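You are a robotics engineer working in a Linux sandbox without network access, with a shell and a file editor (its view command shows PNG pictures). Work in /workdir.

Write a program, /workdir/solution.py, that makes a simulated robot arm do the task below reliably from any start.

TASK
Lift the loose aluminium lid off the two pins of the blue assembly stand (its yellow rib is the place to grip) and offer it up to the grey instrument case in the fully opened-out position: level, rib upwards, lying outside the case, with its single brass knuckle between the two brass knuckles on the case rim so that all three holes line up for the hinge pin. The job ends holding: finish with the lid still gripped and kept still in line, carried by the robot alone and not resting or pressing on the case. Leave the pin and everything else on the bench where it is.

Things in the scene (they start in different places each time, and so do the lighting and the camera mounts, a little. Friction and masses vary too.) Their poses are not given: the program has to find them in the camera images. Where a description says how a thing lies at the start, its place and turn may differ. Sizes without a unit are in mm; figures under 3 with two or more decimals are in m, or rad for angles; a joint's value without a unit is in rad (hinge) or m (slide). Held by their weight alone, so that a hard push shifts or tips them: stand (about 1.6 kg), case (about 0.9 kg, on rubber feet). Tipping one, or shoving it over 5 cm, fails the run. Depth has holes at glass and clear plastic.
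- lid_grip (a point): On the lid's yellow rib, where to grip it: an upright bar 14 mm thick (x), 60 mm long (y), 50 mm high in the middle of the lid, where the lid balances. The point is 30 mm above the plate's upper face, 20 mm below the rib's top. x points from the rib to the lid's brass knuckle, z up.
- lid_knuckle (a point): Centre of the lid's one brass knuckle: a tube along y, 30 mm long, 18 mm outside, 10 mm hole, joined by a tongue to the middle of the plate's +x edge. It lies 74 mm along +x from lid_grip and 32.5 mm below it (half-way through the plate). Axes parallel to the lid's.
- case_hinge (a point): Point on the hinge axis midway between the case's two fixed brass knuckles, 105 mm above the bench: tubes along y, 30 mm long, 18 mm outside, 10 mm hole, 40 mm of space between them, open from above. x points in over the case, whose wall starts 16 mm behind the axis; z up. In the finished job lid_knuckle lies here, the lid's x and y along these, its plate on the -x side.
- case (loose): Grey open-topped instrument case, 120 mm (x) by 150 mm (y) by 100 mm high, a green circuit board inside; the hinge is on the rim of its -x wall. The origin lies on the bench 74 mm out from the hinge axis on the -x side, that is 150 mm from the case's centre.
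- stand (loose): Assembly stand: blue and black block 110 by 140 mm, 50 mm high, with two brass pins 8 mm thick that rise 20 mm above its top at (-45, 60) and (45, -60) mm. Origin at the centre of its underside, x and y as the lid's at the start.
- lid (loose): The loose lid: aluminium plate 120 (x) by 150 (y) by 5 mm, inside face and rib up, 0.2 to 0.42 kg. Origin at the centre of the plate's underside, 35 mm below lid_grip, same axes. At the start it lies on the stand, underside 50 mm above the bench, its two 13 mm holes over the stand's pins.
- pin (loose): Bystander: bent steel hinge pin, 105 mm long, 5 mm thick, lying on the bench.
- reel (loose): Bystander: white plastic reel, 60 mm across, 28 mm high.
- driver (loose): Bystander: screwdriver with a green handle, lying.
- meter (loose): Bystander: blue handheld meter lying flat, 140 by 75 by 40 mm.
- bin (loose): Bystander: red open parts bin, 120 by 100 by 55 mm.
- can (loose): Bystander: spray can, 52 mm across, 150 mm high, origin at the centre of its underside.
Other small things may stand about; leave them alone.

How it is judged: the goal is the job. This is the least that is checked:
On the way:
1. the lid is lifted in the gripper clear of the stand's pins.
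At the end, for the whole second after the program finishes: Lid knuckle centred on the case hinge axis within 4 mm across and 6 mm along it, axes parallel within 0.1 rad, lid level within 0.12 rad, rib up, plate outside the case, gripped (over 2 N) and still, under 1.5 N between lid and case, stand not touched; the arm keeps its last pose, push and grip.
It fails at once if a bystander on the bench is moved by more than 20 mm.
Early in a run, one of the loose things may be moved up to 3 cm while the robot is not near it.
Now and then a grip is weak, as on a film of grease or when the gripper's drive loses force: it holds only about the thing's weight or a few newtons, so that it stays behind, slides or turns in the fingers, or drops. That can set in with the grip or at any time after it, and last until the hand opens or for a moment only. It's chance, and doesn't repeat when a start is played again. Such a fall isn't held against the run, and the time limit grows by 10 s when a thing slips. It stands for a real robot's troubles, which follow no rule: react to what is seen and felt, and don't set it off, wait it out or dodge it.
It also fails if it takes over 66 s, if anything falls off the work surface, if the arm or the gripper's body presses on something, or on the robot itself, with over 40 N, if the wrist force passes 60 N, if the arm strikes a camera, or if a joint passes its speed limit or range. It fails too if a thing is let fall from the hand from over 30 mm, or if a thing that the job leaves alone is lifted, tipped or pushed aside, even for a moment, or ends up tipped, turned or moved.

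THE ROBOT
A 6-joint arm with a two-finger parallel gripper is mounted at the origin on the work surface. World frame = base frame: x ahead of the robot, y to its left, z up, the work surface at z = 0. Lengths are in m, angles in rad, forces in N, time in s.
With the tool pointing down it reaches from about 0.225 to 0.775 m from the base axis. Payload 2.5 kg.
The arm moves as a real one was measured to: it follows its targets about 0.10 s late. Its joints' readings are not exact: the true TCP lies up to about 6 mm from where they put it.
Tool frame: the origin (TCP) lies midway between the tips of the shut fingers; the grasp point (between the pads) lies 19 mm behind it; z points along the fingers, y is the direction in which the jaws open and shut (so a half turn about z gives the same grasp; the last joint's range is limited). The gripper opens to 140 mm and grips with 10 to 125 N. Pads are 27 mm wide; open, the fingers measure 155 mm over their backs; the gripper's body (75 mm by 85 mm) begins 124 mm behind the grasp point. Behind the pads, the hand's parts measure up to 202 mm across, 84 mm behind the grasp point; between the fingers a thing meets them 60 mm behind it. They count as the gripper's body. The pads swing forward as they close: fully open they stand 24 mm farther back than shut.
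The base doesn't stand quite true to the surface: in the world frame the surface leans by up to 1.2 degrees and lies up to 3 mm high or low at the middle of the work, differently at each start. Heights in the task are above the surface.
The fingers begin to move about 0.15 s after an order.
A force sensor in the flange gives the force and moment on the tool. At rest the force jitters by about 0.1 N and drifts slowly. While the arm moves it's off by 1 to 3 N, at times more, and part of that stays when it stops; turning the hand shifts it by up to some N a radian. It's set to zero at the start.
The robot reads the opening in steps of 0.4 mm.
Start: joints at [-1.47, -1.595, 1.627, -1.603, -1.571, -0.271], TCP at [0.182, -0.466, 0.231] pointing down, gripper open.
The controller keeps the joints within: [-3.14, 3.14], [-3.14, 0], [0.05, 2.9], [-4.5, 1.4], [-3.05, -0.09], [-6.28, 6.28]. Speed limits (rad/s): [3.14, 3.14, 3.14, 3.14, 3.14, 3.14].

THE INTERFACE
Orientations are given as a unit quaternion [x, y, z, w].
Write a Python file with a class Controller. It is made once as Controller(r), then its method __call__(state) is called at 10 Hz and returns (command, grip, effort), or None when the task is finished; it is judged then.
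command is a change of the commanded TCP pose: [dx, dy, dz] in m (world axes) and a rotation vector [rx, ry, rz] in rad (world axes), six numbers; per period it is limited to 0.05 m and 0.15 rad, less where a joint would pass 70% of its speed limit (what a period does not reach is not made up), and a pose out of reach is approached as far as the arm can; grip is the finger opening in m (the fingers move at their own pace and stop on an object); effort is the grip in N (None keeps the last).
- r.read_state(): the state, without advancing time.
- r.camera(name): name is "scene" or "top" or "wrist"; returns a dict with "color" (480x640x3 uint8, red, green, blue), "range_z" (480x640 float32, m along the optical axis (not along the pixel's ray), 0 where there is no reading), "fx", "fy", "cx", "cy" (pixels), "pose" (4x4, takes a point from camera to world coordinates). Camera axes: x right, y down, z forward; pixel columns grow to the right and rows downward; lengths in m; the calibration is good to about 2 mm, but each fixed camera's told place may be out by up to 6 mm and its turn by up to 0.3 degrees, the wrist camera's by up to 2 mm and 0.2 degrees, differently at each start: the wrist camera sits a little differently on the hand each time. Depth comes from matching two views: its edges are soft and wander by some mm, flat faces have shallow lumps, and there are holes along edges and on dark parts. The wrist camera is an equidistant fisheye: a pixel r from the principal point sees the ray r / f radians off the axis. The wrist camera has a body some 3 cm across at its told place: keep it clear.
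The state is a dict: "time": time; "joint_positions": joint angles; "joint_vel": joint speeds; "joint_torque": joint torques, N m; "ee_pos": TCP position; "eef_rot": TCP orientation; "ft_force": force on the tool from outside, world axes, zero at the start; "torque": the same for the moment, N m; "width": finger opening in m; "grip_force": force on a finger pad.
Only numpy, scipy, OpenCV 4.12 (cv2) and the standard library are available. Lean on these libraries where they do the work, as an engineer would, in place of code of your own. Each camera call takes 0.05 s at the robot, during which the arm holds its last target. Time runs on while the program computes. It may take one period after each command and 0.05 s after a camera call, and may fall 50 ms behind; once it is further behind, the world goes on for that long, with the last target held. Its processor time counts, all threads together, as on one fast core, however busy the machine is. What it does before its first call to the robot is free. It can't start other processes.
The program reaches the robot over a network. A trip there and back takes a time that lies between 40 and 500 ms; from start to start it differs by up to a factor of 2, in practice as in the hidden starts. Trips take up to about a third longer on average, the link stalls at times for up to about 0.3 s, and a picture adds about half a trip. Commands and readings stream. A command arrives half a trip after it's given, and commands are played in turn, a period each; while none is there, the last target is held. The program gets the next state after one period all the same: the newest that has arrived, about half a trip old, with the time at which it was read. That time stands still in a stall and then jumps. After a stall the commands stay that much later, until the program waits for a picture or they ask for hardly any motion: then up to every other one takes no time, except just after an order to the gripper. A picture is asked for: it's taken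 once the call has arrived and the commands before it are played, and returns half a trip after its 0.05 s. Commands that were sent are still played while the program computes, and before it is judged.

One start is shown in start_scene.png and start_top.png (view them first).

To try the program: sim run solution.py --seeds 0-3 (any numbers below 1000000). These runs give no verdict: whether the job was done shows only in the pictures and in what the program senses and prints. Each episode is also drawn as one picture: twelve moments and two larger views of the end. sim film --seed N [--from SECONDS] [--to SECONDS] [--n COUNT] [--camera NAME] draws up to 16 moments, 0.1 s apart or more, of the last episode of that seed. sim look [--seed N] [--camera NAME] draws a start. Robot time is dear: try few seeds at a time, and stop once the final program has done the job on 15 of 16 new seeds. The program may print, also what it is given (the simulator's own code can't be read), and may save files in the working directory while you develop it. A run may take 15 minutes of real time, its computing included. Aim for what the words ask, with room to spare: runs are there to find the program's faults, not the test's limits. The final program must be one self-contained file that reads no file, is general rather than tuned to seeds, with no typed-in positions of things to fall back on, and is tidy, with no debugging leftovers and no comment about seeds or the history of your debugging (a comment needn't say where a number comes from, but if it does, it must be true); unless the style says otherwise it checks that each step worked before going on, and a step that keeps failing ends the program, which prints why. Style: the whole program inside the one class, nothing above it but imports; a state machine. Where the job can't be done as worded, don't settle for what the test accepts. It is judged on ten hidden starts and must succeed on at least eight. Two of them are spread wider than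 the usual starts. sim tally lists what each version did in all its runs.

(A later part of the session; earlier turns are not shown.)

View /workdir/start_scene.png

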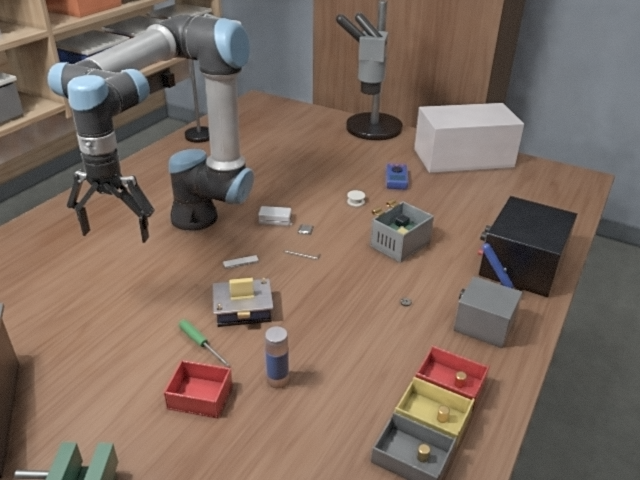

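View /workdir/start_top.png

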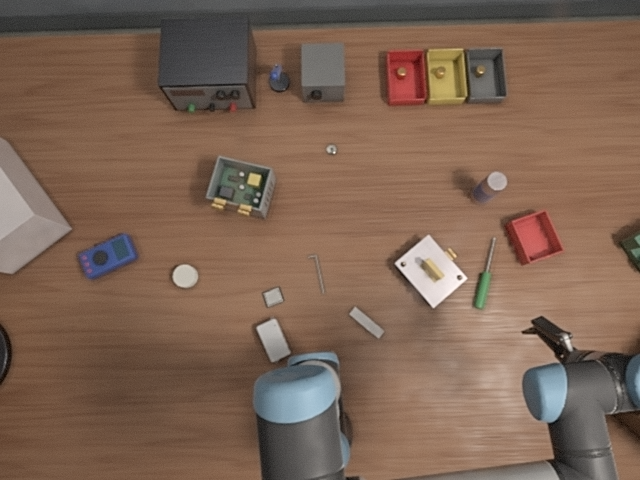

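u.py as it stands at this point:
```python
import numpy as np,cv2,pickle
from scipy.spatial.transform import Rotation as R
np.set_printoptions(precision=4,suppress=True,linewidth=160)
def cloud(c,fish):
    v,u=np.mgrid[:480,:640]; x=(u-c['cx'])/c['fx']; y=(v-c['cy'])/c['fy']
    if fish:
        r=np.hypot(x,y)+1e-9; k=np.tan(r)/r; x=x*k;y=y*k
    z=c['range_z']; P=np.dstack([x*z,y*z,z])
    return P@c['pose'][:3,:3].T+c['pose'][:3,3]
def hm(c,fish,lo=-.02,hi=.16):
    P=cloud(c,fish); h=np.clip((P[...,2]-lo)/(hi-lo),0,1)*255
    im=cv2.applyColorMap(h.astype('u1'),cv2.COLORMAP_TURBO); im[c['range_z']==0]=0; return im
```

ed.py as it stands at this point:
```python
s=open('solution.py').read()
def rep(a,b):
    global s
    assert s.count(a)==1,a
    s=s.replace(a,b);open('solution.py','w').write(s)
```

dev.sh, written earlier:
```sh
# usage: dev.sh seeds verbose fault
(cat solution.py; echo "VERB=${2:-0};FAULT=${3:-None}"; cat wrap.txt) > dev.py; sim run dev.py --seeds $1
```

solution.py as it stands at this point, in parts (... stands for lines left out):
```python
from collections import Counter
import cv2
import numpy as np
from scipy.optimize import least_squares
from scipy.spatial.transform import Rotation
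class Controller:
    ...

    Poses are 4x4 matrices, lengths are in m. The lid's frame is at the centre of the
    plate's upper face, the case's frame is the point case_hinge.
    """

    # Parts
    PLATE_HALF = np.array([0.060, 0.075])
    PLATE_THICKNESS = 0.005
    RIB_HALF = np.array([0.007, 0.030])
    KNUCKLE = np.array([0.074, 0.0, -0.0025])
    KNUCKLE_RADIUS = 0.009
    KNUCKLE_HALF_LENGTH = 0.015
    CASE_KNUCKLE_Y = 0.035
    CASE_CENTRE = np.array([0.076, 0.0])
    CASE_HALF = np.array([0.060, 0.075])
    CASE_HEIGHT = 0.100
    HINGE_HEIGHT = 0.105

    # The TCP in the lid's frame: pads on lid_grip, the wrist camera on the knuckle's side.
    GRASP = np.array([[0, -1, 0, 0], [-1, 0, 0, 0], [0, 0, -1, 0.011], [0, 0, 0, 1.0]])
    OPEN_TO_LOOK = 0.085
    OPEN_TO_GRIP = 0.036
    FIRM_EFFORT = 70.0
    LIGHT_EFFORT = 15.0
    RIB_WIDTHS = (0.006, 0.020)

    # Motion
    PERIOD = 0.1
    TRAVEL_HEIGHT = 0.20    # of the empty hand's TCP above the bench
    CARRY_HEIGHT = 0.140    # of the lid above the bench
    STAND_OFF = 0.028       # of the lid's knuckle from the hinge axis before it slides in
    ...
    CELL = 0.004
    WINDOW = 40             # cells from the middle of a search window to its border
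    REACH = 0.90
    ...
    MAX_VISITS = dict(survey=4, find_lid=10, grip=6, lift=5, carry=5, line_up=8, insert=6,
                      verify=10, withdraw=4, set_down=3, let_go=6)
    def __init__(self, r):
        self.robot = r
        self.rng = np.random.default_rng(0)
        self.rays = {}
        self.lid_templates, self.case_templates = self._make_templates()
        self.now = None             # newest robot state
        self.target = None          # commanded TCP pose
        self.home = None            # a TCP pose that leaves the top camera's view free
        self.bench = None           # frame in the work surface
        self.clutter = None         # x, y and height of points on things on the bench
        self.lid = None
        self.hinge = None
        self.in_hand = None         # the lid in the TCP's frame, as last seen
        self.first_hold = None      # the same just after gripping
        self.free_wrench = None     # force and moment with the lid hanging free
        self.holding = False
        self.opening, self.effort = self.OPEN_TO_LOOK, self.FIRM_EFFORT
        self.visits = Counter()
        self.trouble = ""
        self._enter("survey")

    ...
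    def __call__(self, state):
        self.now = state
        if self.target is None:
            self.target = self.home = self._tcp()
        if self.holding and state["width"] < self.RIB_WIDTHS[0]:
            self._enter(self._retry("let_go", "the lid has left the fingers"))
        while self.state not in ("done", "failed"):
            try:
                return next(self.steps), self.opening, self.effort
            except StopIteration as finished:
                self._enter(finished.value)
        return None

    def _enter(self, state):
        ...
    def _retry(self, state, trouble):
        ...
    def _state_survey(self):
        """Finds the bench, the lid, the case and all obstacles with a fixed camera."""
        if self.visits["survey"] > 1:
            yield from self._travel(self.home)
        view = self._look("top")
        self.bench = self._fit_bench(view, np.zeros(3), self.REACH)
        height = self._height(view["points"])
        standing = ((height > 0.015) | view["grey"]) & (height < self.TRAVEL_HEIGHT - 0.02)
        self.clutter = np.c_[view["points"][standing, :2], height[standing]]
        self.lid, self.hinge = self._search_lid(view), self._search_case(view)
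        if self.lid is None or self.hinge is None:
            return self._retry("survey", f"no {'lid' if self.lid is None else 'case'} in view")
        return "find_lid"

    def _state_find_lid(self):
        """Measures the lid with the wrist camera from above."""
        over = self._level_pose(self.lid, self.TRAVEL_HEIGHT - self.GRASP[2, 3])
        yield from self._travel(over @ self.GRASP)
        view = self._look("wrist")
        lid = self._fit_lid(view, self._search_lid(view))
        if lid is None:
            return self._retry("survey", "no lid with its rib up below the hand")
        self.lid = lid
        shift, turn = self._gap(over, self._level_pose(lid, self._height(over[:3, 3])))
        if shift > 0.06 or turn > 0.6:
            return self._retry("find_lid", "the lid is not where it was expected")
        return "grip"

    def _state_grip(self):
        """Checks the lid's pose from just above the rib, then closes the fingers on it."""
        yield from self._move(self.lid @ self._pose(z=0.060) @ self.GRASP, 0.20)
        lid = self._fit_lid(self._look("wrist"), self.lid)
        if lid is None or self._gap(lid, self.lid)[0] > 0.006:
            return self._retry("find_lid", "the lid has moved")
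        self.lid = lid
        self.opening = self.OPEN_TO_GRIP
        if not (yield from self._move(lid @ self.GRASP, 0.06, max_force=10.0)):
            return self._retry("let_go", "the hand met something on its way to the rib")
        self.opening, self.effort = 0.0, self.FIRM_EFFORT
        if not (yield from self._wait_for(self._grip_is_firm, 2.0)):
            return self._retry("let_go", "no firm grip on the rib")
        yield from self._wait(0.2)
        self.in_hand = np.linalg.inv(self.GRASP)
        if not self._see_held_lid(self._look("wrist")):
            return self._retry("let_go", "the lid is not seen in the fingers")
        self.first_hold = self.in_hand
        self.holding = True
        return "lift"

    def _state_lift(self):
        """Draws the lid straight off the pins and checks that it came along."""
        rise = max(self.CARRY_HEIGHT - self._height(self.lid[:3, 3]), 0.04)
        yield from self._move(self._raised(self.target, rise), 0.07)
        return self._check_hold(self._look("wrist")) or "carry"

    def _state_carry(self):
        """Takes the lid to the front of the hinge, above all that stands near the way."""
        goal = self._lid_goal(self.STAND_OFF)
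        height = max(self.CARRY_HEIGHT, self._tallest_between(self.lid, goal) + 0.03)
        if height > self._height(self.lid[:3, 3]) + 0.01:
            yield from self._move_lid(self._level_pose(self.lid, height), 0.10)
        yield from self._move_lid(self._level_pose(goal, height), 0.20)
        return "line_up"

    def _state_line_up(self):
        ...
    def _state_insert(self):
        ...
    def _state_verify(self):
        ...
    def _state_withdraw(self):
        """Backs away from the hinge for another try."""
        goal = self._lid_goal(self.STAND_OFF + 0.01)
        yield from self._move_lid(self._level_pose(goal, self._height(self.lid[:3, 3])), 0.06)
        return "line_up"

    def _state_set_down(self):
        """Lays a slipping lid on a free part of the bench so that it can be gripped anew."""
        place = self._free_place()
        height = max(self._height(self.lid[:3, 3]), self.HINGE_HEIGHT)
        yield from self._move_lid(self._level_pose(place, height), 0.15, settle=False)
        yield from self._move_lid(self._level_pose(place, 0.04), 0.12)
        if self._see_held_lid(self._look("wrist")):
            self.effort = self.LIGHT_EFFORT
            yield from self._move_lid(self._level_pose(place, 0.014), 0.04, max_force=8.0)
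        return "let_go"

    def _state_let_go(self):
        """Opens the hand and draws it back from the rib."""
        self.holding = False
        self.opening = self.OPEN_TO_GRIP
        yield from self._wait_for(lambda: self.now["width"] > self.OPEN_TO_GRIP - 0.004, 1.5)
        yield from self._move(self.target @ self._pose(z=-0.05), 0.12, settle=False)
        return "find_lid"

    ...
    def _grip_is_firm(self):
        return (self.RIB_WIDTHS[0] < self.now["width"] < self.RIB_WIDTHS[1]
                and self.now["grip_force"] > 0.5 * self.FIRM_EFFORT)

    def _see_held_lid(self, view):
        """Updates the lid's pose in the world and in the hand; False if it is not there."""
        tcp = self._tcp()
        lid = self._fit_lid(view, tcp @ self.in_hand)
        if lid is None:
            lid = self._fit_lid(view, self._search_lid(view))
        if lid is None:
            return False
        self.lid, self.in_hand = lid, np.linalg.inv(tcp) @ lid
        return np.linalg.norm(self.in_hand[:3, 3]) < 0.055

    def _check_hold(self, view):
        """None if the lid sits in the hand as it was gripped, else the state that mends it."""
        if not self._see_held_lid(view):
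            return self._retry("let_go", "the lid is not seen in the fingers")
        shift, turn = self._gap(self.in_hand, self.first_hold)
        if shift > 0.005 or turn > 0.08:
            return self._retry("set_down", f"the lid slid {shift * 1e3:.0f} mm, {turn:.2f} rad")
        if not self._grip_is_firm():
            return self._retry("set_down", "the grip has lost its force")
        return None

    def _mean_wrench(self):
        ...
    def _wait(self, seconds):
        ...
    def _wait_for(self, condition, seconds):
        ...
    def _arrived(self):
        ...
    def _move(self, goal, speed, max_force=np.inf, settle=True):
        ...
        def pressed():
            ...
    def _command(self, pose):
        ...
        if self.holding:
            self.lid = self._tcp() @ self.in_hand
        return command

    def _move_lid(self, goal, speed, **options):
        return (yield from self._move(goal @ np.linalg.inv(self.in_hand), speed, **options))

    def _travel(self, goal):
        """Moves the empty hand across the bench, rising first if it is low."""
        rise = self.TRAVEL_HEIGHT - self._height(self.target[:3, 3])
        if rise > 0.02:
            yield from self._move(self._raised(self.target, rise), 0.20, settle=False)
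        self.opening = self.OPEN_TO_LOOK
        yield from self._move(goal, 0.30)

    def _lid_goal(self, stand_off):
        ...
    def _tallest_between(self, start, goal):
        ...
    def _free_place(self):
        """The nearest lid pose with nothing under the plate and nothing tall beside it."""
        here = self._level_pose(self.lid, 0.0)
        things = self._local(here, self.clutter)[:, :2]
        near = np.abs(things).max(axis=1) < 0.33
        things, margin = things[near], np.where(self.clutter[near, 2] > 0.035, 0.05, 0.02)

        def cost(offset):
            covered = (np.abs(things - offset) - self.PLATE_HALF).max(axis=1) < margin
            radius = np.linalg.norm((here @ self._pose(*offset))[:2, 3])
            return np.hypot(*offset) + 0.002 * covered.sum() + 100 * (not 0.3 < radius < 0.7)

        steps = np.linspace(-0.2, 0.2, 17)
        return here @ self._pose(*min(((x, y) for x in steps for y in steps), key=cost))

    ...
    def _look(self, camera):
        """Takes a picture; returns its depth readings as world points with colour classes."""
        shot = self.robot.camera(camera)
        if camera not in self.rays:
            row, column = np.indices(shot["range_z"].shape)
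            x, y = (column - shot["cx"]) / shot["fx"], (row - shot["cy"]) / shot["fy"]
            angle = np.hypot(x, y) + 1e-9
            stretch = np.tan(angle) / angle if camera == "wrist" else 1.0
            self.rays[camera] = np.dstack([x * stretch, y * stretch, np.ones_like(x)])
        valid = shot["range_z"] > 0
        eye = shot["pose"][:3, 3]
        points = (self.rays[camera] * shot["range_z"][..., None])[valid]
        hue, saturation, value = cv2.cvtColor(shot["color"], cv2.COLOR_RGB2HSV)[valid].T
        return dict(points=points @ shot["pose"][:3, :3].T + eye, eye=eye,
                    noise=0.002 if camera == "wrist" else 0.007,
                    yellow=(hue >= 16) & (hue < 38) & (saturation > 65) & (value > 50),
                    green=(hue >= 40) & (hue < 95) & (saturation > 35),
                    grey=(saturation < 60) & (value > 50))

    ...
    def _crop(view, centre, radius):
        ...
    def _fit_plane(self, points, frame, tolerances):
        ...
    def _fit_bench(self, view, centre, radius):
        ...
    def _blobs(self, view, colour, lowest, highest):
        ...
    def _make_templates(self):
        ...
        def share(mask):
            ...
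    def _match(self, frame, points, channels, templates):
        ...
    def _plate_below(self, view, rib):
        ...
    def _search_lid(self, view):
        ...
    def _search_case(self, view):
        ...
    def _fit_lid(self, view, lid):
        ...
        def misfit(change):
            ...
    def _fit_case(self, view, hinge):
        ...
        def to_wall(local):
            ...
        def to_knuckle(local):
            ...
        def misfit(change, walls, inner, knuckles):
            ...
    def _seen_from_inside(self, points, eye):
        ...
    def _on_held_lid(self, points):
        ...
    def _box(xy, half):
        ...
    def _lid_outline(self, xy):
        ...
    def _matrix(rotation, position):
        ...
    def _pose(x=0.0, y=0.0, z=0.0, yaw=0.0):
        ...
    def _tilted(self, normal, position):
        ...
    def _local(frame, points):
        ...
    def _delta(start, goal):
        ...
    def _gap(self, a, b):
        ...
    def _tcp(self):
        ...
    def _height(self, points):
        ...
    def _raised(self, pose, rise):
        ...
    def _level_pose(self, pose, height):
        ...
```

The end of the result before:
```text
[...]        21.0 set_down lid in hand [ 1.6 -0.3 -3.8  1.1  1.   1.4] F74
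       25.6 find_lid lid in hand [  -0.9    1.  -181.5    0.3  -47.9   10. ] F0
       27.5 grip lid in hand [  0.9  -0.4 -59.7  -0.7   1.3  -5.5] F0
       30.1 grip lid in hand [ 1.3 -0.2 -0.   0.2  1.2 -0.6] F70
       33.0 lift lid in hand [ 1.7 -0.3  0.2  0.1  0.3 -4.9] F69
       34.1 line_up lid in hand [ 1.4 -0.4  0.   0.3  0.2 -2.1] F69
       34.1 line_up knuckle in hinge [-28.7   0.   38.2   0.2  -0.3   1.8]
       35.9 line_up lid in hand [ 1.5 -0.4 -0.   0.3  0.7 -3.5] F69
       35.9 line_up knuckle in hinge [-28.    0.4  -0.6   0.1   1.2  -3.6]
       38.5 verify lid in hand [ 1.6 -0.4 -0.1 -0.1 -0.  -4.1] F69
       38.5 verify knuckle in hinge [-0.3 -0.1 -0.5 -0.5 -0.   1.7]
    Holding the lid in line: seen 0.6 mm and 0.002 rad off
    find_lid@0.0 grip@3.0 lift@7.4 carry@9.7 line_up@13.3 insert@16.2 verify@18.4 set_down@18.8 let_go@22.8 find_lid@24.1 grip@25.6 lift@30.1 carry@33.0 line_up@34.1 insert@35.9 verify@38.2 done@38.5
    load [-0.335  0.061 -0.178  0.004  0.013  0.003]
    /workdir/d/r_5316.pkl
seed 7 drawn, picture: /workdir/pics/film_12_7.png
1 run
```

```bash
cd /workdir; cat > lg.py <<'E'
from u import *
import sys
log,pics=pickle.load(open(f'd/r_{sys.argv[1]}.pkl','rb'))
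for s in log:
    if float(sys.argv[2])<=s['time']<=float(sys.argv[3]):print('%.2f'%s['time'],s['state'],s['ee_pos'],s['ft_force'].round(1),s['torque'].round(2),round(s['width'],4),round(s['grip_force'],1))
E
python3 lg.py 5003 7.5 9.6;echo; python3 lg.py 5003 24.6 27.3; echo; python3 lg.py 5003 40.5 42;echo; python3 lg.py 5316 7.3 9.8;echo; python3 lg.py 5316 21 24
```

View /workdir/pics/film_11_4.png

```text
7.58 grip [0.5608 0.1785 0.0609] [0.1 4.5 0.3] [ 0.14 -0.02 -0.01] 0.0359 0.0
7.69 grip [0.5608 0.1785 0.0609] [0.3 4.4 0.5] [ 0.13 -0.02  0.  ] 0.0359 0.0
7.78 grip [0.5608 0.1785 0.0609] [0.1 4.5 0.5] [ 0.14 -0.02  0.  ] 0.0178 0.0
7.89 grip [0.5609 0.1785 0.0612] [0.1 4.9 2.7] [ 0.25  0.11 -0.  ] 0.0121 71.8
7.97 grip [0.5609 0.1785 0.0612] [0.1 4.8 2.8] [ 0.25  0.1  -0.  ] 0.0121 71.8
8.07 grip [0.5608 0.1785 0.0611] [0.5 4.6 1.4] [ 0.23 -0.12  0.  ] 0.0132 31.8
8.45 lift [0.5608 0.1785 0.061 ] [0.5 4.8 1.3] [ 0.23 -0.06 -0.01] 0.0132 23.5
8.55 lift [0.5608 0.1785 0.0611] [ 0.8  4.6 -1. ] [ 0.18 -0.21  0.  ] 0.0132 23.3
8.66 lift [0.5606 0.1784 0.0616] [ 0.6  3.9 -2. ] [ 0.08 -0.13 -0.  ] 0.0132 22.8
8.76 lift [0.5606 0.1784 0.0638] [ 0.2  4.1 -2.8] [ 0.05 -0.12  0.01] 0.0132 21.4
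8.84 lift [0.5607 0.1784 0.067 ] [-0.   4.1 -2.6] [ 0.03 -0.1  -0.  ] 0.0132 19.6
8.96 lift [0.5608 0.1785 0.0731] [ 0.8  4.3 -2.1] [ 0.07 -0.08  0.01] 0.0132 16.7
9.06 lift [0.5609 0.1785 0.0798] [ 0.1  4.1 -2.1] [ 0.04 -0.11 -0.  ] 0.0129 22.8
9.14 lift [0.561  0.1785 0.086 ] [ 0.6  3.5 -1.6] [ 0.06 -0.11  0.01] 0.0129 22.8
9.24 lift [0.5611 0.1786 0.0942] [ 0.8  3.5 -2.5] [ 0.05 -0.1  -0.  ] 0.0125 22.8
9.36 lift [0.5614 0.1786 0.1041] [0.3 3.8 0.8] [ 0.05 -0.02  0.01] 0.0049 0.0
9.45 let_go [0.5616 0.1787 0.1118] [0.3 4.2 0.1] [ 0.11 -0.03 -0.  ] 0.0 0.0
9.56 let_go [0.5617 0.1787 0.1197] [0.1 3.8 1.1] [ 0.11 -0.01  0.01] 0.0 0.0

24.66 insert [ 0.4683 -0.1143  0.1154] [-0.9  3.2 -3.3] [0.07 0.03 0.  ] 0.0121 70.7
24.75 insert [ 0.4715 -0.1151  0.1153] [-0.5  2.6 -3.7] [ 0.07  0.01 -0.  ] 0.0121 70.7
24.86 insert [ 0.4751 -0.116   0.1153] [-1.2  2.3 -3. ] [ 0.06  0.02 -0.01] 0.0121 70.7
24.95 insert [ 0.4778 -0.1167  0.1153] [-1.1  2.3 -3.6] [ 0.05  0.01 -0.01] 0.0121 70.7
25.06 insert [ 0.4803 -0.1174  0.1153] [-0.7  2.3 -3.5] [ 0.07 -0.01 -0.  ] 0.0121 70.7
25.13 insert [ 0.4815 -0.1177  0.1153] [-0.3  2.8 -3.5] [ 0.05 -0.02 -0.01] 0.0121 70.7
25.25 insert [ 0.4824 -0.118   0.1153] [-1.1  2.5 -3.7] [ 0.07  0.   -0.  ] 0.0121 70.7
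25.36 verify [ 0.4826 -0.118   0.1153] [-1.3  2.5 -3.4] [ 0.08  0.04 -0.01] 0.0121 70.7
25.43 verify [ 0.4826 -0.118   0.1153] [-1.2  2.4 -3.4] [ 0.07  0.04 -0.01] 0.0121 70.7
25.54 verify [ 0.4829 -0.1181  0.1155] [-0.9  2.3 -0.1] [ 0.06 -0.   -0.01] 0.02 0.0
26.09 let_go [ 0.4829 -0.1181  0.1156] [-0.8  2.5 -0.2] [ 0.06  0.02 -0.01] 0.0 0.0
26.21 let_go [ 0.4829 -0.1181  0.1156] [-1.1  2.5 -0.2] [ 0.07  0.02 -0.01] 0.0 0.0
26.30 let_go [ 0.4829 -0.1181  0.1156] [-0.8  2.8  0. ] [0.08 0.01 0.01] 0.0008 0.0
26.40 let_go [ 0.4829 -0.1181  0.1156] [-1.   2.3 -0.1] [0.07 0.01 0.  ] 0.0246 0.0
26.51 let_go [ 0.4829 -0.1181  0.1156] [-1.   2.6 -0.1] [ 0.07  0.   -0.01] 0.0359 0.0
26.60 let_go [ 0.4829 -0.1181  0.1156] [-1.   2.5 -0.2] [ 0.07  0.01 -0.  ] 0.0359 0.0
26.69 let_go [ 0.4828 -0.1181  0.1156] [-0.8  2.6 -0.3] [0.07 0.02 0.01] 0.0359 0.0
26.79 let_go [ 0.4828 -0.1181  0.1173] [-0.8  2.6 -0.8] [ 0.07 -0.   -0.  ] 0.0359 0.0
26.91 let_go [ 0.483  -0.1181  0.1233] [-0.8  3.  -0.5] [ 0.06 -0.01 -0.03] 0.0359 0.0
27.00 let_go [ 0.4831 -0.1181  0.1305] [-0.2  2.9 -0.7] [ 0.06  0.   -0.02] 0.0359 0.0
27.09 let_go [ 0.4833 -0.1182  0.14  ] [-0.4  2.3 -0.2] [ 0.07 -0.02 -0.01] 0.0359 0.0
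27.21 let_go [ 0.4836 -0.1183  0.1521] [-0.2  3.   0.3] [ 0.05 -0.01 -0.02] 0.0359 0.0
27.28 find_lid [ 0.4838 -0.1183  0.1585] [-1.1  2.8 -0.1] [ 0.07  0.02 -0.  ] 0.0359 0.0

40.54 insert [ 0.4652 -0.1134  0.1157] [-1.1  2.4 -3.7] [ 0.06  0.05 -0.01] 0.0121 69.3
40.64 insert [ 0.4684 -0.1142  0.1156] [-0.7  3.2 -3.4] [ 0.06  0.02 -0.01] 0.0121 69.3
40.73 insert [ 0.4713 -0.1149  0.1156] [-0.6  2.2 -3.6] [ 0.06  0.01 -0.01] 0.0121 69.3
40.83 insert [ 0.4746 -0.1157  0.1155] [-0.9  2.  -3.5] [ 0.06  0.01 -0.01] 0.0121 69.3
40.94 insert [ 0.478  -0.1165  0.1154] [-0.7  2.7 -3.3] [ 0.06 -0.01 -0.  ] 0.0121 69.3
41.04 insert [ 0.4803 -0.117   0.1154] [-0.9  2.6 -3.6] [ 0.05 -0.    0.  ] 0.0121 69.3
41.14 insert [ 0.4818 -0.1174  0.1153] [-1.1  2.8 -3.8] [ 0.07 -0.01 -0.  ] 0.0121 69.3
41.21 insert [ 0.4824 -0.1175  0.1153] [-1.2  2.3 -3.6] [ 0.05  0.02 -0.01] 0.0121 69.3
41.33 verify [ 0.4827 -0.1176  0.1153] [-0.7  2.5 -3.6] [0.07 0.01 0.01] 0.0121 69.3
41.42 verify [ 0.483  -0.1177  0.1155] [-0.9  2.2 -0.2] [0.06 0.   0.01] 0.02 0.0
41.54 verify [ 0.483  -0.1178  0.1156] [-0.9  2.3 -0.2] [ 0.05  0.01 -0.01] 0.0193 0.0

7.39 grip [ 0.528  -0.1129  0.0617] [ 0.3 -2.   3.3] [-0.06  0.07  0.  ] 0.0121 69.6
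7.88 lift [ 0.528  -0.1129  0.0617] [ 0.2 -2.1  3.5] [-0.05  0.07  0.01] 0.0121 69.6
7.97 lift [ 0.528  -0.1129  0.0618] [ 0.1 -1.8  3.5] [-0.06  0.07  0.01] 0.0121 69.6
8.07 lift [ 0.5278 -0.1128  0.0618] [ 0.3 -2.  -1.7] [-0.09  0.03 -0.  ] 0.0121 69.1
8.17 lift [ 0.5276 -0.1127  0.0625] [-0.1 -2.3 -2.6] [-0.1   0.04 -0.01] 0.0121 69.1
8.27 lift [ 0.5276 -0.1128  0.0649] [ 0.1 -2.6 -1.5] [-0.1   0.04 -0.  ] 0.0136 14.9
8.35 lift [ 0.5276 -0.1128  0.0681] [ 1.  -2.6 -3.5] [-0.11  0.03 -0.01] 0.0117 73.7
8.43 lift [ 0.5275 -0.1129  0.0724] [-0.3 -2.1 -2.8] [-0.09  0.03 -0.01] 0.0117 73.7
8.57 lift [ 0.5274 -0.113   0.0811] [ 0.1 -2.1 -2.6] [-0.1   0.04  0.  ] 0.0117 73.7
8.68 lift [ 0.5274 -0.1132  0.0894] [ 0.2 -2.1 -2.6] [-0.09  0.02  0.  ] 0.0117 73.7
8.75 lift [ 0.5273 -0.1133  0.0956] [ 0.1 -2.6 -2.6] [-0.1   0.03 -0.01] 0.0117 73.7
8.85 lift [ 0.5272 -0.1134  0.1043] [ 0.6 -2.  -2.7] [-0.09  0.03 -0.  ] 0.0117 73.7
8.97 lift [ 0.5271 -0.1136  0.1152] [ 0.7 -1.9 -2.3] [-0.1   0.02 -0.01] 0.0117 73.7
9.07 lift [ 0.527  -0.1137  0.1229] [-0.1 -2.2 -2.7] [-0.11  0.02 -0.01] 0.0117 73.7
9.17 lift [ 0.5269 -0.1138  0.1307] [ 1.  -2.4 -3.1] [-0.09  0.02  0.  ] 0.0117 73.7
9.27 lift [ 0.5268 -0.1139  0.1375] [ 0.3 -2.5 -3.3] [-0.1   0.03  0.  ] 0.0117 73.7
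9.36 lift [ 0.5268 -0.114   0.1427] [-0.  -2.5 -2.4] [-0.09  0.04 -0.01] 0.0117 73.7
9.46 lift [ 0.5267 -0.1141  0.147 ] [-0.1 -2.6 -2.4] [-0.09  0.02 -0.  ] 0.0117 73.7
9.56 lift [ 0.5267 -0.1141  0.1498] [ 0.3 -1.9 -2.1] [-0.09  0.03 -0.01] 0.0117 73.7
9.66 lift [ 0.5267 -0.1141  0.151 ] [ 0.2 -2.  -2. ] [-0.11  0.03 -0.02] 0.0117 73.7

21.02 set_down [0.501  0.238  0.0555] [-0.  -0.3 -1.5] [-0.07  0.03 -0.01] 0.0117 73.8
21.52 set_down [0.5011 0.238  0.0554] [-0.1 -0.6 -1.6] [-0.08  0.04 -0.01] 0.0117 73.8
21.68 set_down [0.5011 0.238  0.0554] [-0.1 -0.7 -1.4] [-0.09  0.03 -0.01] 0.0117 73.8
21.76 set_down [0.5011 0.238  0.0552] [-0.1 -0.5 -1.5] [-0.07  0.02 -0.01] 0.0117 73.8
21.88 set_down [0.5012 0.238  0.0544] [ 0.1 -0.5 -1.1] [-0.06  0.02 -0.01] 0.0117 73.8
21.96 set_down [0.5012 0.238  0.053 ] [-0.  -0.6 -1.6] [-0.07  0.02 -0.  ] 0.0117 73.8
22.02 set_down [0.5011 0.2381 0.0511] [-0.1 -0.3 -1.2] [-0.08  0.03 -0.01] 0.0117 73.8
22.16 set_down [0.501  0.2381 0.046 ] [-0.3 -0.6 -1.7] [-0.07  0.02 -0.01] 0.0117 73.8
22.26 set_down [0.5009 0.2382 0.0417] [ 0.2 -0.6 -2.2] [-0.07  0.02 -0.01] 0.0117 73.8
22.37 set_down [0.5009 0.2383 0.0388] [ 0.2 -0.9 -1. ] [-0.07  0.01  0.  ] 0.0117 73.8
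22.46 set_down [0.5008 0.2383 0.0354] [ 0.1 -1.  -1.9] [-0.07  0.02 -0.01] 0.0117 73.8
22.57 set_down [0.5007 0.2383 0.0318] [ 0.3 -0.3 -1.5] [-0.06  0.02 -0.01] 0.0117 73.8
22.68 set_down [0.5007 0.2384 0.0301] [ 0.3 -0.3 -1.5] [-0.05  0.01  0.  ] 0.0117 73.8
22.77 set_down [0.5007 0.2384 0.0295] [ 0.4 -0.2 -1.7] [-0.06  0.01 -0.01] 0.0117 73.8
22.87 let_go [0.5007 0.2384 0.0295] [ 0.2 -0.2 -1.6] [-0.05  0.02  0.01] 0.0117 73.8
22.98 let_go [0.5007 0.2384 0.0295] [ 0.2 -0.4 -1.6] [-0.07  0.02 -0.  ] 0.0117 73.8
23.05 let_go [0.5007 0.2384 0.0295] [ 0.2 -0.3 -1.7] [-0.05  0.02  0.  ] 0.0117 73.8
23.17 let_go [0.5007 0.2384 0.0295] [ 0.3 -0.3 -1.6] [-0.07  0.01  0.01] 0.0117 73.8
23.27 let_go [0.5009 0.2384 0.0296] [ 0.5 -0.5  0.5] [-0.06 -0.    0.  ] 0.0276 0.0
23.37 let_go [0.5009 0.2384 0.0297] [ 0.1 -0.4  0.4] [-0.05  0.01 -0.01] 0.0359 0.0
23.48 let_go [0.5009 0.2384 0.0297] [ 0.1 -0.6  0.2] [-0.05  0.01  0.  ] 0.0359 0.0
23.57 let_go [0.5009 0.2384 0.0297] [ 0.3 -0.5  0.3] [-0.05  0.   -0.  ] 0.0359 0.0
23.67 let_go [0.5009 0.2384 0.0296] [ 0.2 -0.6  0.1] [-0.07  0.02 -0.01] 0.0359 0.0
23.77 let_go [0.5008 0.2384 0.0307] [ 0.5 -0.3 -0.1] [-0.05  0.01 -0.01] 0.0359 0.0
23.84 let_go [0.5008 0.2383 0.033 ] [-0.4 -0.4 -0.9] [-0.06  0.03  0.01] 0.0359 0.0
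23.97 let_go [0.5008 0.2382 0.042 ] [ 0.5 -0.3 -1. ] [-0.05  0.04 -0.  ] 0.0359 0.0
```

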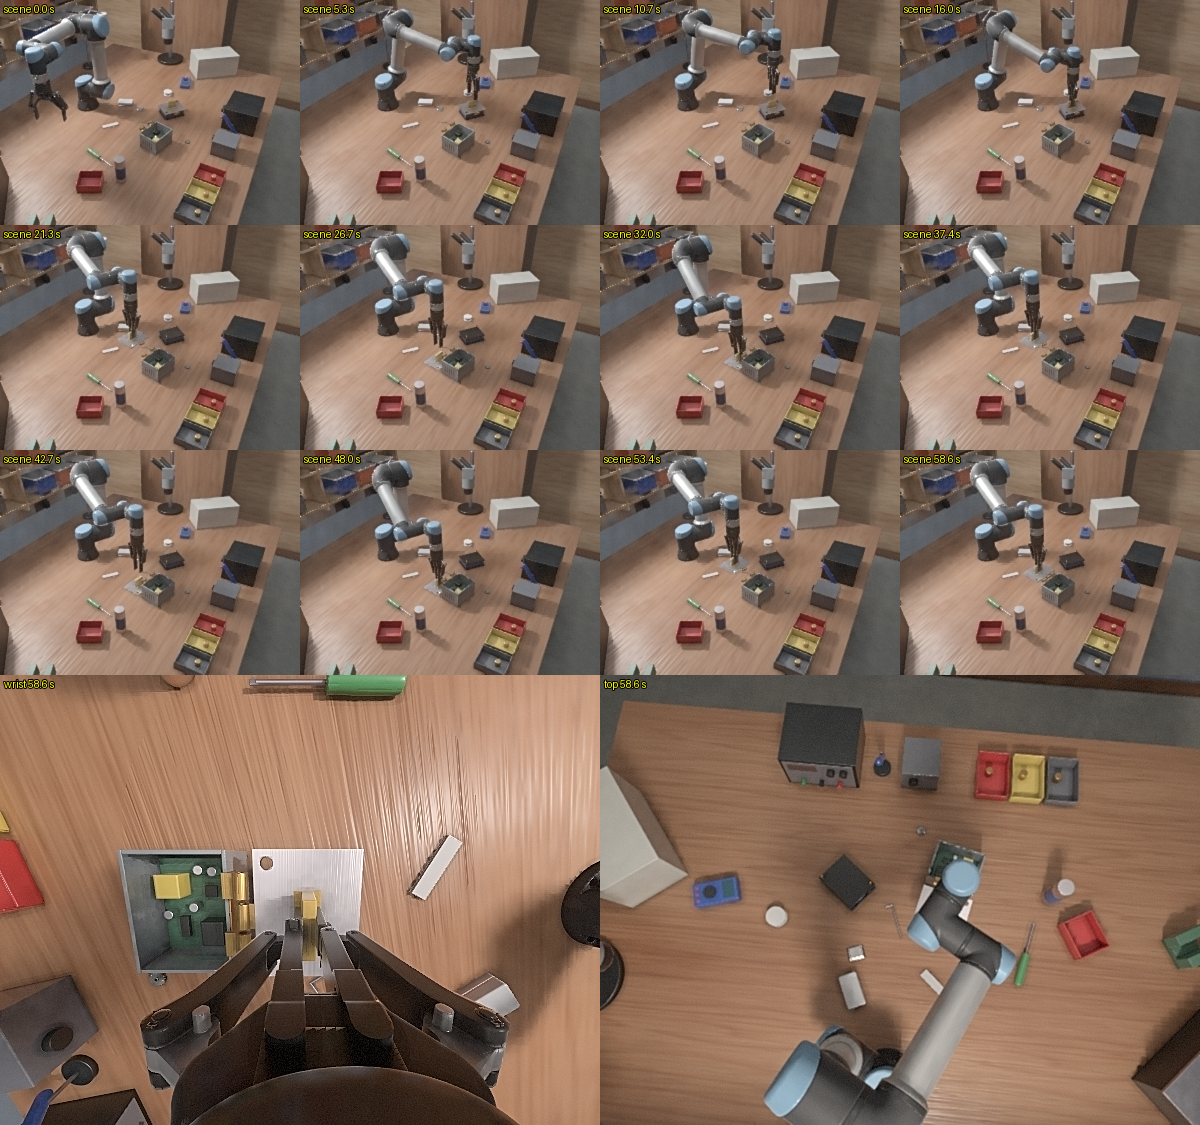

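```bash
cd /workdir; grep -c LIGHT_EFFORT solution.py; python3 - <<'E'
from ed import rep
rep('''    PLATE_THICKNESS = 0.005
''','')
rep('''    OPEN_TO_GRIP = 0.036
    FIRM_EFFORT = 70.0
    LIGHT_EFFORT = 15.0
''','''    OPEN_TO_GRIP = 0.032
    EFFORT = 70.0
''')
rep("self.opening, self.effort = self.OPEN_TO_LOOK, self.FIRM_EFFORT","self.opening = self.OPEN_TO_LOOK")
rep("self.opening, self.effort\n","self.opening, self.EFFORT\n")
rep("self.opening, self.effort = 0.0, self.FIRM_EFFORT","self.opening = 0.0")
rep("0.5 * self.FIRM_EFFORT","0.7 * self.EFFORT")
rep("with a fixed camera","with the top camera")
rep('''        yield from self._move(self.lid @ self._pose(z=0.060)''','''        self.opening = self.OPEN_TO_GRIP
        yield from self._move(self.lid @ self._pose(z=0.060)''')
rep('''        self.lid = lid
        self.opening = self.OPEN_TO_GRIP
''','''        self.lid = lid
''')
rep('''        if not (yield from self._wait_for(self._grip_is_firm, 2.0)):
            return self._retry("let_go", "no firm grip on the rib")
''','''        yield from self._wait_for(self._grip_is_firm, 1.5)
''')
rep('''        self.first_hold = self.in_hand
''','''        if not self._grip_is_firm():
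            return self._retry("let_go", "no firm grip on the rib")
        self.first_hold = self.in_hand
''')
rep('''        yield from self._move(self._raised(self.target, rise), 0.07)
''','''        goal = self._raised(self.target, rise)
        under_hinge = self._local(self.lid, np.array(
            [(self.hinge @ self._pose(y=y))[:3, 3] for y in np.linspace(-0.05, 0.05, 5)]))
        if self._lid_outline(under_hinge[:, :2]).min() < 0.025:
            # A fallen lid can lie below the case's knuckles, which overhang the wall.
            yield from self._move(self._raised(self.target, 0.03), 0.07, settle=False)
            goal = self._pose(*-0.035 * self.hinge[:3, 0]) @ goal
        yield from self._move(goal, 0.07)
''')
rep('''        """Takes the lid to the front of the hinge, above all that stands near the way."""
        goal = self._lid_goal(self.STAND_OFF)
        height = max(self.CARRY_HEIGHT, self._tallest_between(self.lid, goal) + 0.03)
        if height > self._height(self.lid[:3, 3]) + 0.01:
            yield from self._move_lid(self._level_pose(self.lid, height), 0.10)
        yield from self._move_lid(self._level_pose(goal, height), 0.20)
''','''        """Takes the lid round the case to the hinge, above all that stands near the way."""
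        goal = self._lid_goal(self.STAND_OFF)
        route = [self.lid, goal]
        ahead, aside, _ = self._local(goal, self.lid[:3, 3])
        if ahead > 0.03:
            route.insert(1, goal @ self._pose(y=np.clip(aside, -0.15, 0.15)))
        tallest = max(map(self._tallest_between, route, route[1:]))
        height = max(self.CARRY_HEIGHT, tallest + 0.03)
        if height < self._height(self.lid[:3, 3]) + 0.015:
            del route[0]
        for place in route:
            yield from self._move_lid(self._level_pose(place, height), 0.18, settle=place is goal)
''')
rep('''        goal = self._lid_goal(self.STAND_OFF + 0.01)
        yield from self._move_lid(self._level_pose(goal, self._height(self.lid[:3, 3])), 0.06)
        return "line_up"
''','''        yield from self._back_off()
        return "line_up"
''')
rep('''        place = self._free_place()
''','''        if self._gap(self.lid, self._lid_goal(0.0))[0] < 0.02:
            yield from self._back_off()
        place = self._free_place()
''')
rep('''0.04), 0.12)
        if self._see_held_lid(self._look("wrist")):
            self.effort = self.LIGHT_EFFORT
            yield from self._move_lid(self._level_pose(place, 0.014), 0.04, max_force=8.0)
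''','''0.05), 0.12)
        view = self._look("wrist")
        self.bench = self._fit_bench(view, place[:3, 3], 0.25)
        self._see_held_lid(view)
        yield from self._move_lid(self._level_pose(place, 0.016), 0.04, max_force=8.0)
''')
rep('''        tcp = self._tcp()
        lid = self._fit_lid(view, tcp @ self.in_hand)
''','''        lid = self._fit_lid(view, self.target @ self.in_hand)
''')
rep('''        if lid is None:
            return False
        self.lid, self.in_hand = lid, np.linalg.inv(tcp) @ lid
        return np.linalg.norm(self.in_hand[:3, 3]) < 0.055
''','''        if lid is None or self._gap(lid, self.target)[0] > 0.06:
            return False
        self.lid, self.in_hand = lid, np.linalg.inv(self.target) @ lid
        return True
''')
rep('''view):
            return self._retry("let_go", "the lid is not seen''','''view):
            return self._retry("set_down", "the lid is not seen''')
rep("shift > 0.005 or turn > 0.08","shift > 0.008 or turn > 0.1")
rep('''    def _travel(self''','''    def _back_off(self):
        goal = self._lid_goal(self.STAND_OFF + 0.01)
        yield from self._move_lid(self._level_pose(goal, self._height(self.lid[:3, 3])), 0.06)

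    def _travel(self''')
rep('''        things, margin = things[near], np.where(self.clutter[near, 2] > 0.035, 0.05, 0.02)

        def cost(offset):
            covered = (np.abs(things - offset) - self.PLATE_HALF).max(axis=1) < margin
''','''        things, heights = things[near], self.clutter[near, 2]
        margin = np.where(heights > 0.035, 0.04, 0.015)
        tall = things[heights > self._height(self.lid[:3, 3]) - 0.025]

        def cost(offset):
            covered = np.r_[self._box(things - offset, self.PLATE_HALF) < margin,
                            self._lid_outline(tall - np.divide(offset, 2)) < 0]
''')
rep('''        shot = self.robot.camera(camera)
''','''        shot = self.robot.camera(camera)
        self.now = self.robot.read_state()
''')
w=open('wrap.txt').read()
w=w.replace("        class P:\n","        class P:\n            def read_state(_):return r.read_state()\n")
w=w.replace("if s.state==FAULT[0] and s.n>=FAULT[1] and s.fired<FAULT[2]:","if (s.fired or s.state==FAULT[0] and s.n>=FAULT[1]) and s.fired<FAULT[2]:")
open('wrap.txt','w').write(w)
o=open('off.py').read().replace("class Rb:\n","class Rb:\n    def read_state(s): return s.p.get('st')\n");open('off.py','w').write(o)
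E
bash dev.sh 8-9 1 "('carry',6,3,0.02)"; bash dev.sh 10 0 "('insert',13,3,0.02)"
```

```text
2
seed 8: ran (28.6 s, 1.2 s of it while the program computed)
  peaks (forces smoothed over 0.04 s; joint_speed as a share of its limit): {'wrist_N': 4.74, 'joint_speed': 0.39}
  printed:
       4.2 find_lid lid in hand [  -4.9    3.3 -138.8    2.9   10.4  -33.4] F0
       5.8 grip lid in hand [  0.7  -0.2 -59.6   1.1  -0.2  -2.1] F0
       8.1 grip lid in hand [ 1.4 -0.6  0.1 -0.2 -0.3 -0.8] F69
       10.1 lift lid in hand [ 1.5 -0.8  0.1  0.1  1.3 -1. ] F69
    11.6 s, carry: the lid has left the fingers; next: let_go
       14.0 find_lid lid in hand [  -6.4  -17.2 -186.3    1.6  -35.9  -99.9] F0
       15.5 grip lid in hand [  0.8  -0.5 -59.3   1.4  -0.9  11.9] F0
       17.9 grip lid in hand [ 0.9 -0.2  0.1 -1.   0.5  3. ] F70
       20.5 lift lid in hand [ 1.5 -0.2  0.2 -0.6  0.9 -0.1] F69
       22.5 line_up lid in hand [ 1.6 -0.2  0.1 -1.   1.  -1.8] F69
       22.5 line_up knuckle in hinge [-40.6 -13.   45.6  -7.   -8.3 -37.7]
       24.7 line_up lid in hand [ 1.6 -0.2  0.1 -0.7  1.6  0.1] F69
       24.7 line_up knuckle in hinge [-27.8   0.9  -0.4   0.3   0.9   3.8]
       27.2 verify lid in hand [ 1.7 -0.1  0.1 -1.   0.7 -1.8] F69
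       27.2 verify knuckle in hinge [ 0.   0.5 -0.3  0.  -1.  -3.6]
    Holding the lid in line: seen 0.6 mm and 0.004 rad off
    find_lid@0.2 grip@4.2 lift@8.1 carry@10.1 let_go@11.6 find_lid@12.8 grip@14.0 lift@17.9 carry@20.5 line_up@22.2 insert@24.7 verify@26.7 done@27.2
    load [-0.748  0.067 -1.095 -0.006  0.017  0.025]
    /workdir/d/r_3425.pkl
seed 9: ran (53.85 s, 3.18 s of it while the program computed)
  peaks (forces smoothed over 0.04 s; joint_speed as a share of its limit): {'wrist_N': 4.45, 'joint_speed': 0.37}
  printed:
       3.4 find_lid lid in hand [  -8.2    9.9 -136.5    5.6    3.5  -26. ] F0
       5.1 grip lid in hand [  0.    0.8 -59.9   0.8  -1.    0.5] F0
       7.7 grip lid in hand [ 0.6 -0.6  0.1  1.8  1.3 -1.5] F20
    7.7 s, grip: no firm grip on the rib; next: let_go
       10.5 find_lid lid in hand [  -0.2    0.  -136.6    5.6    3.6    2.9] F0
       12.3 grip lid in hand [  0.    0.3 -59.8   1.8  -0.6  -8.2] F0
       15.0 grip lid in hand [ 0.4 -0.3  0.1  1.3  0.2  0.6] F23
    15.0 s, grip: no firm grip on the rib; next: let_go
       17.8 find_lid lid in hand [   0.1   -0.  -136.7    6.     3.6   -2.7] F0
       19.6 grip lid in hand [ -0.    0.7 -59.7   1.5  -1.   -2.1] F0
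       22.2 grip lid in hand [ 0.2 -0.4 -0.1  1.3  0.6  4.2] F71
       24.4 lift lid in hand [ 0.5 -0.7 -0.1 -0.2  0.2  0.5] F70
    25.7 s, carry: the lid has left the fingers; next: let_go
       28.4 find_lid lid in hand [   16.     71.8  -183.6    69.6    12.7 -3123.6] F0
    28.4 s, find_lid: the lid is not where it was expected; next: find_lid
       33.5 find_lid lid in hand [  -0.8   -2.6 -183.8   69.4   20.  3134.6] F0
    33.5 s, find_lid: the lid is not where it was expected; next: find_lid
       38.5 find_lid lid in hand [   0.2   -2.6 -183.8    7.   -41.2    1.4] F0
       40.3 grip lid in hand [  0.3   0.2 -59.6  -0.8  -0.4  -0.3] F0
       43.0 grip lid in hand [-0.1 -0.2  0.   1.5  1.6  3.3] F70
       45.9 lift lid in hand [ 0.4 -0.2 -0.1  0.5  1.2  0.4] F69
       48.0 line_up lid in hand [ 0.4 -0.3 -0.1 -0.2  0.9  0.4] F69
       48.0 line_up knuckle in hinge [-33.9  -9.9  42.5  -4.9  -9.1  -3.4]
       49.8 line_up lid in hand [ 0.6 -0.3 -0.1 -0.2  1.6 -2.4] F69
       49.8 line_up knuckle in hinge [-27.6   0.7  -0.3  -0.1   0.7  -0.5]
       52.4 verify lid in hand [ 0.6 -0.2 -0.1  0.   0.4 -4.1] F69
       52.4 verify knuckle in hinge [-0.4  0.7 -0.1  0.  -1.2 -8. ]
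    Holding the lid in line: seen 0.9 mm and 0.008 rad off
    find_lid@0.2 grip@3.4 let_go@7.7 find_lid@8.8 grip@10.5 let_go@15.0 find_lid@16.1 grip@17.8 lift@22.2 carry@24.4 let_go@25.7 find_lid@27.0 find_lid@28.4 find_lid@33.5 grip@38.5 lift@43.0 carry@45.9 line_up@47.7 insert@49.8 verify@51.8 done@52.4
    load [-0.159  0.023 -0.376 -0.024  0.004 -0.006]
    /workdir/d/r_9536.pkl
seed 8 drawn, picture: /workdir/pics/film_14_8.png
seed 9 drawn, picture: /workdir/pics/film_14_9.png
2 run
seed 10: ran (37.53 s, 1.99 s of it while the program computed)
  peaks (forces smoothed over 0.04 s; joint_speed as a share of its limit): {'wrist_N': 5.08, 'joint_speed': 0.48}
  printed:
    20.0 s, verify: the lid is not seen in the fingers; next: set_down
    20.4 s, set_down: the lid has left the fingers; next: let_go
       36.0 verify knuckle in hinge [ -0.    0.8  -0.    0.2  -0.6 -15.8]
    Holding the lid in line: seen 0.8 mm and 0.016 rad off
    find_lid@0.2 grip@4.2 lift@8.7 carry@10.9 line_up@14.5 insert@17.5 verify@19.4 set_down@20.0 let_go@20.4 find_lid@21.6 grip@23.0 lift@27.4 carry@30.7 line_up@31.5 insert@33.5 verify@35.4 done@36.0
    load [-0.007 -0.198 -0.352 -0.01  -0.02  -0.003]
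    /workdir/d/r_1711.pkl
seed 10 drawn, picture: /workdir/pics/film_15_10.png
1 run
```

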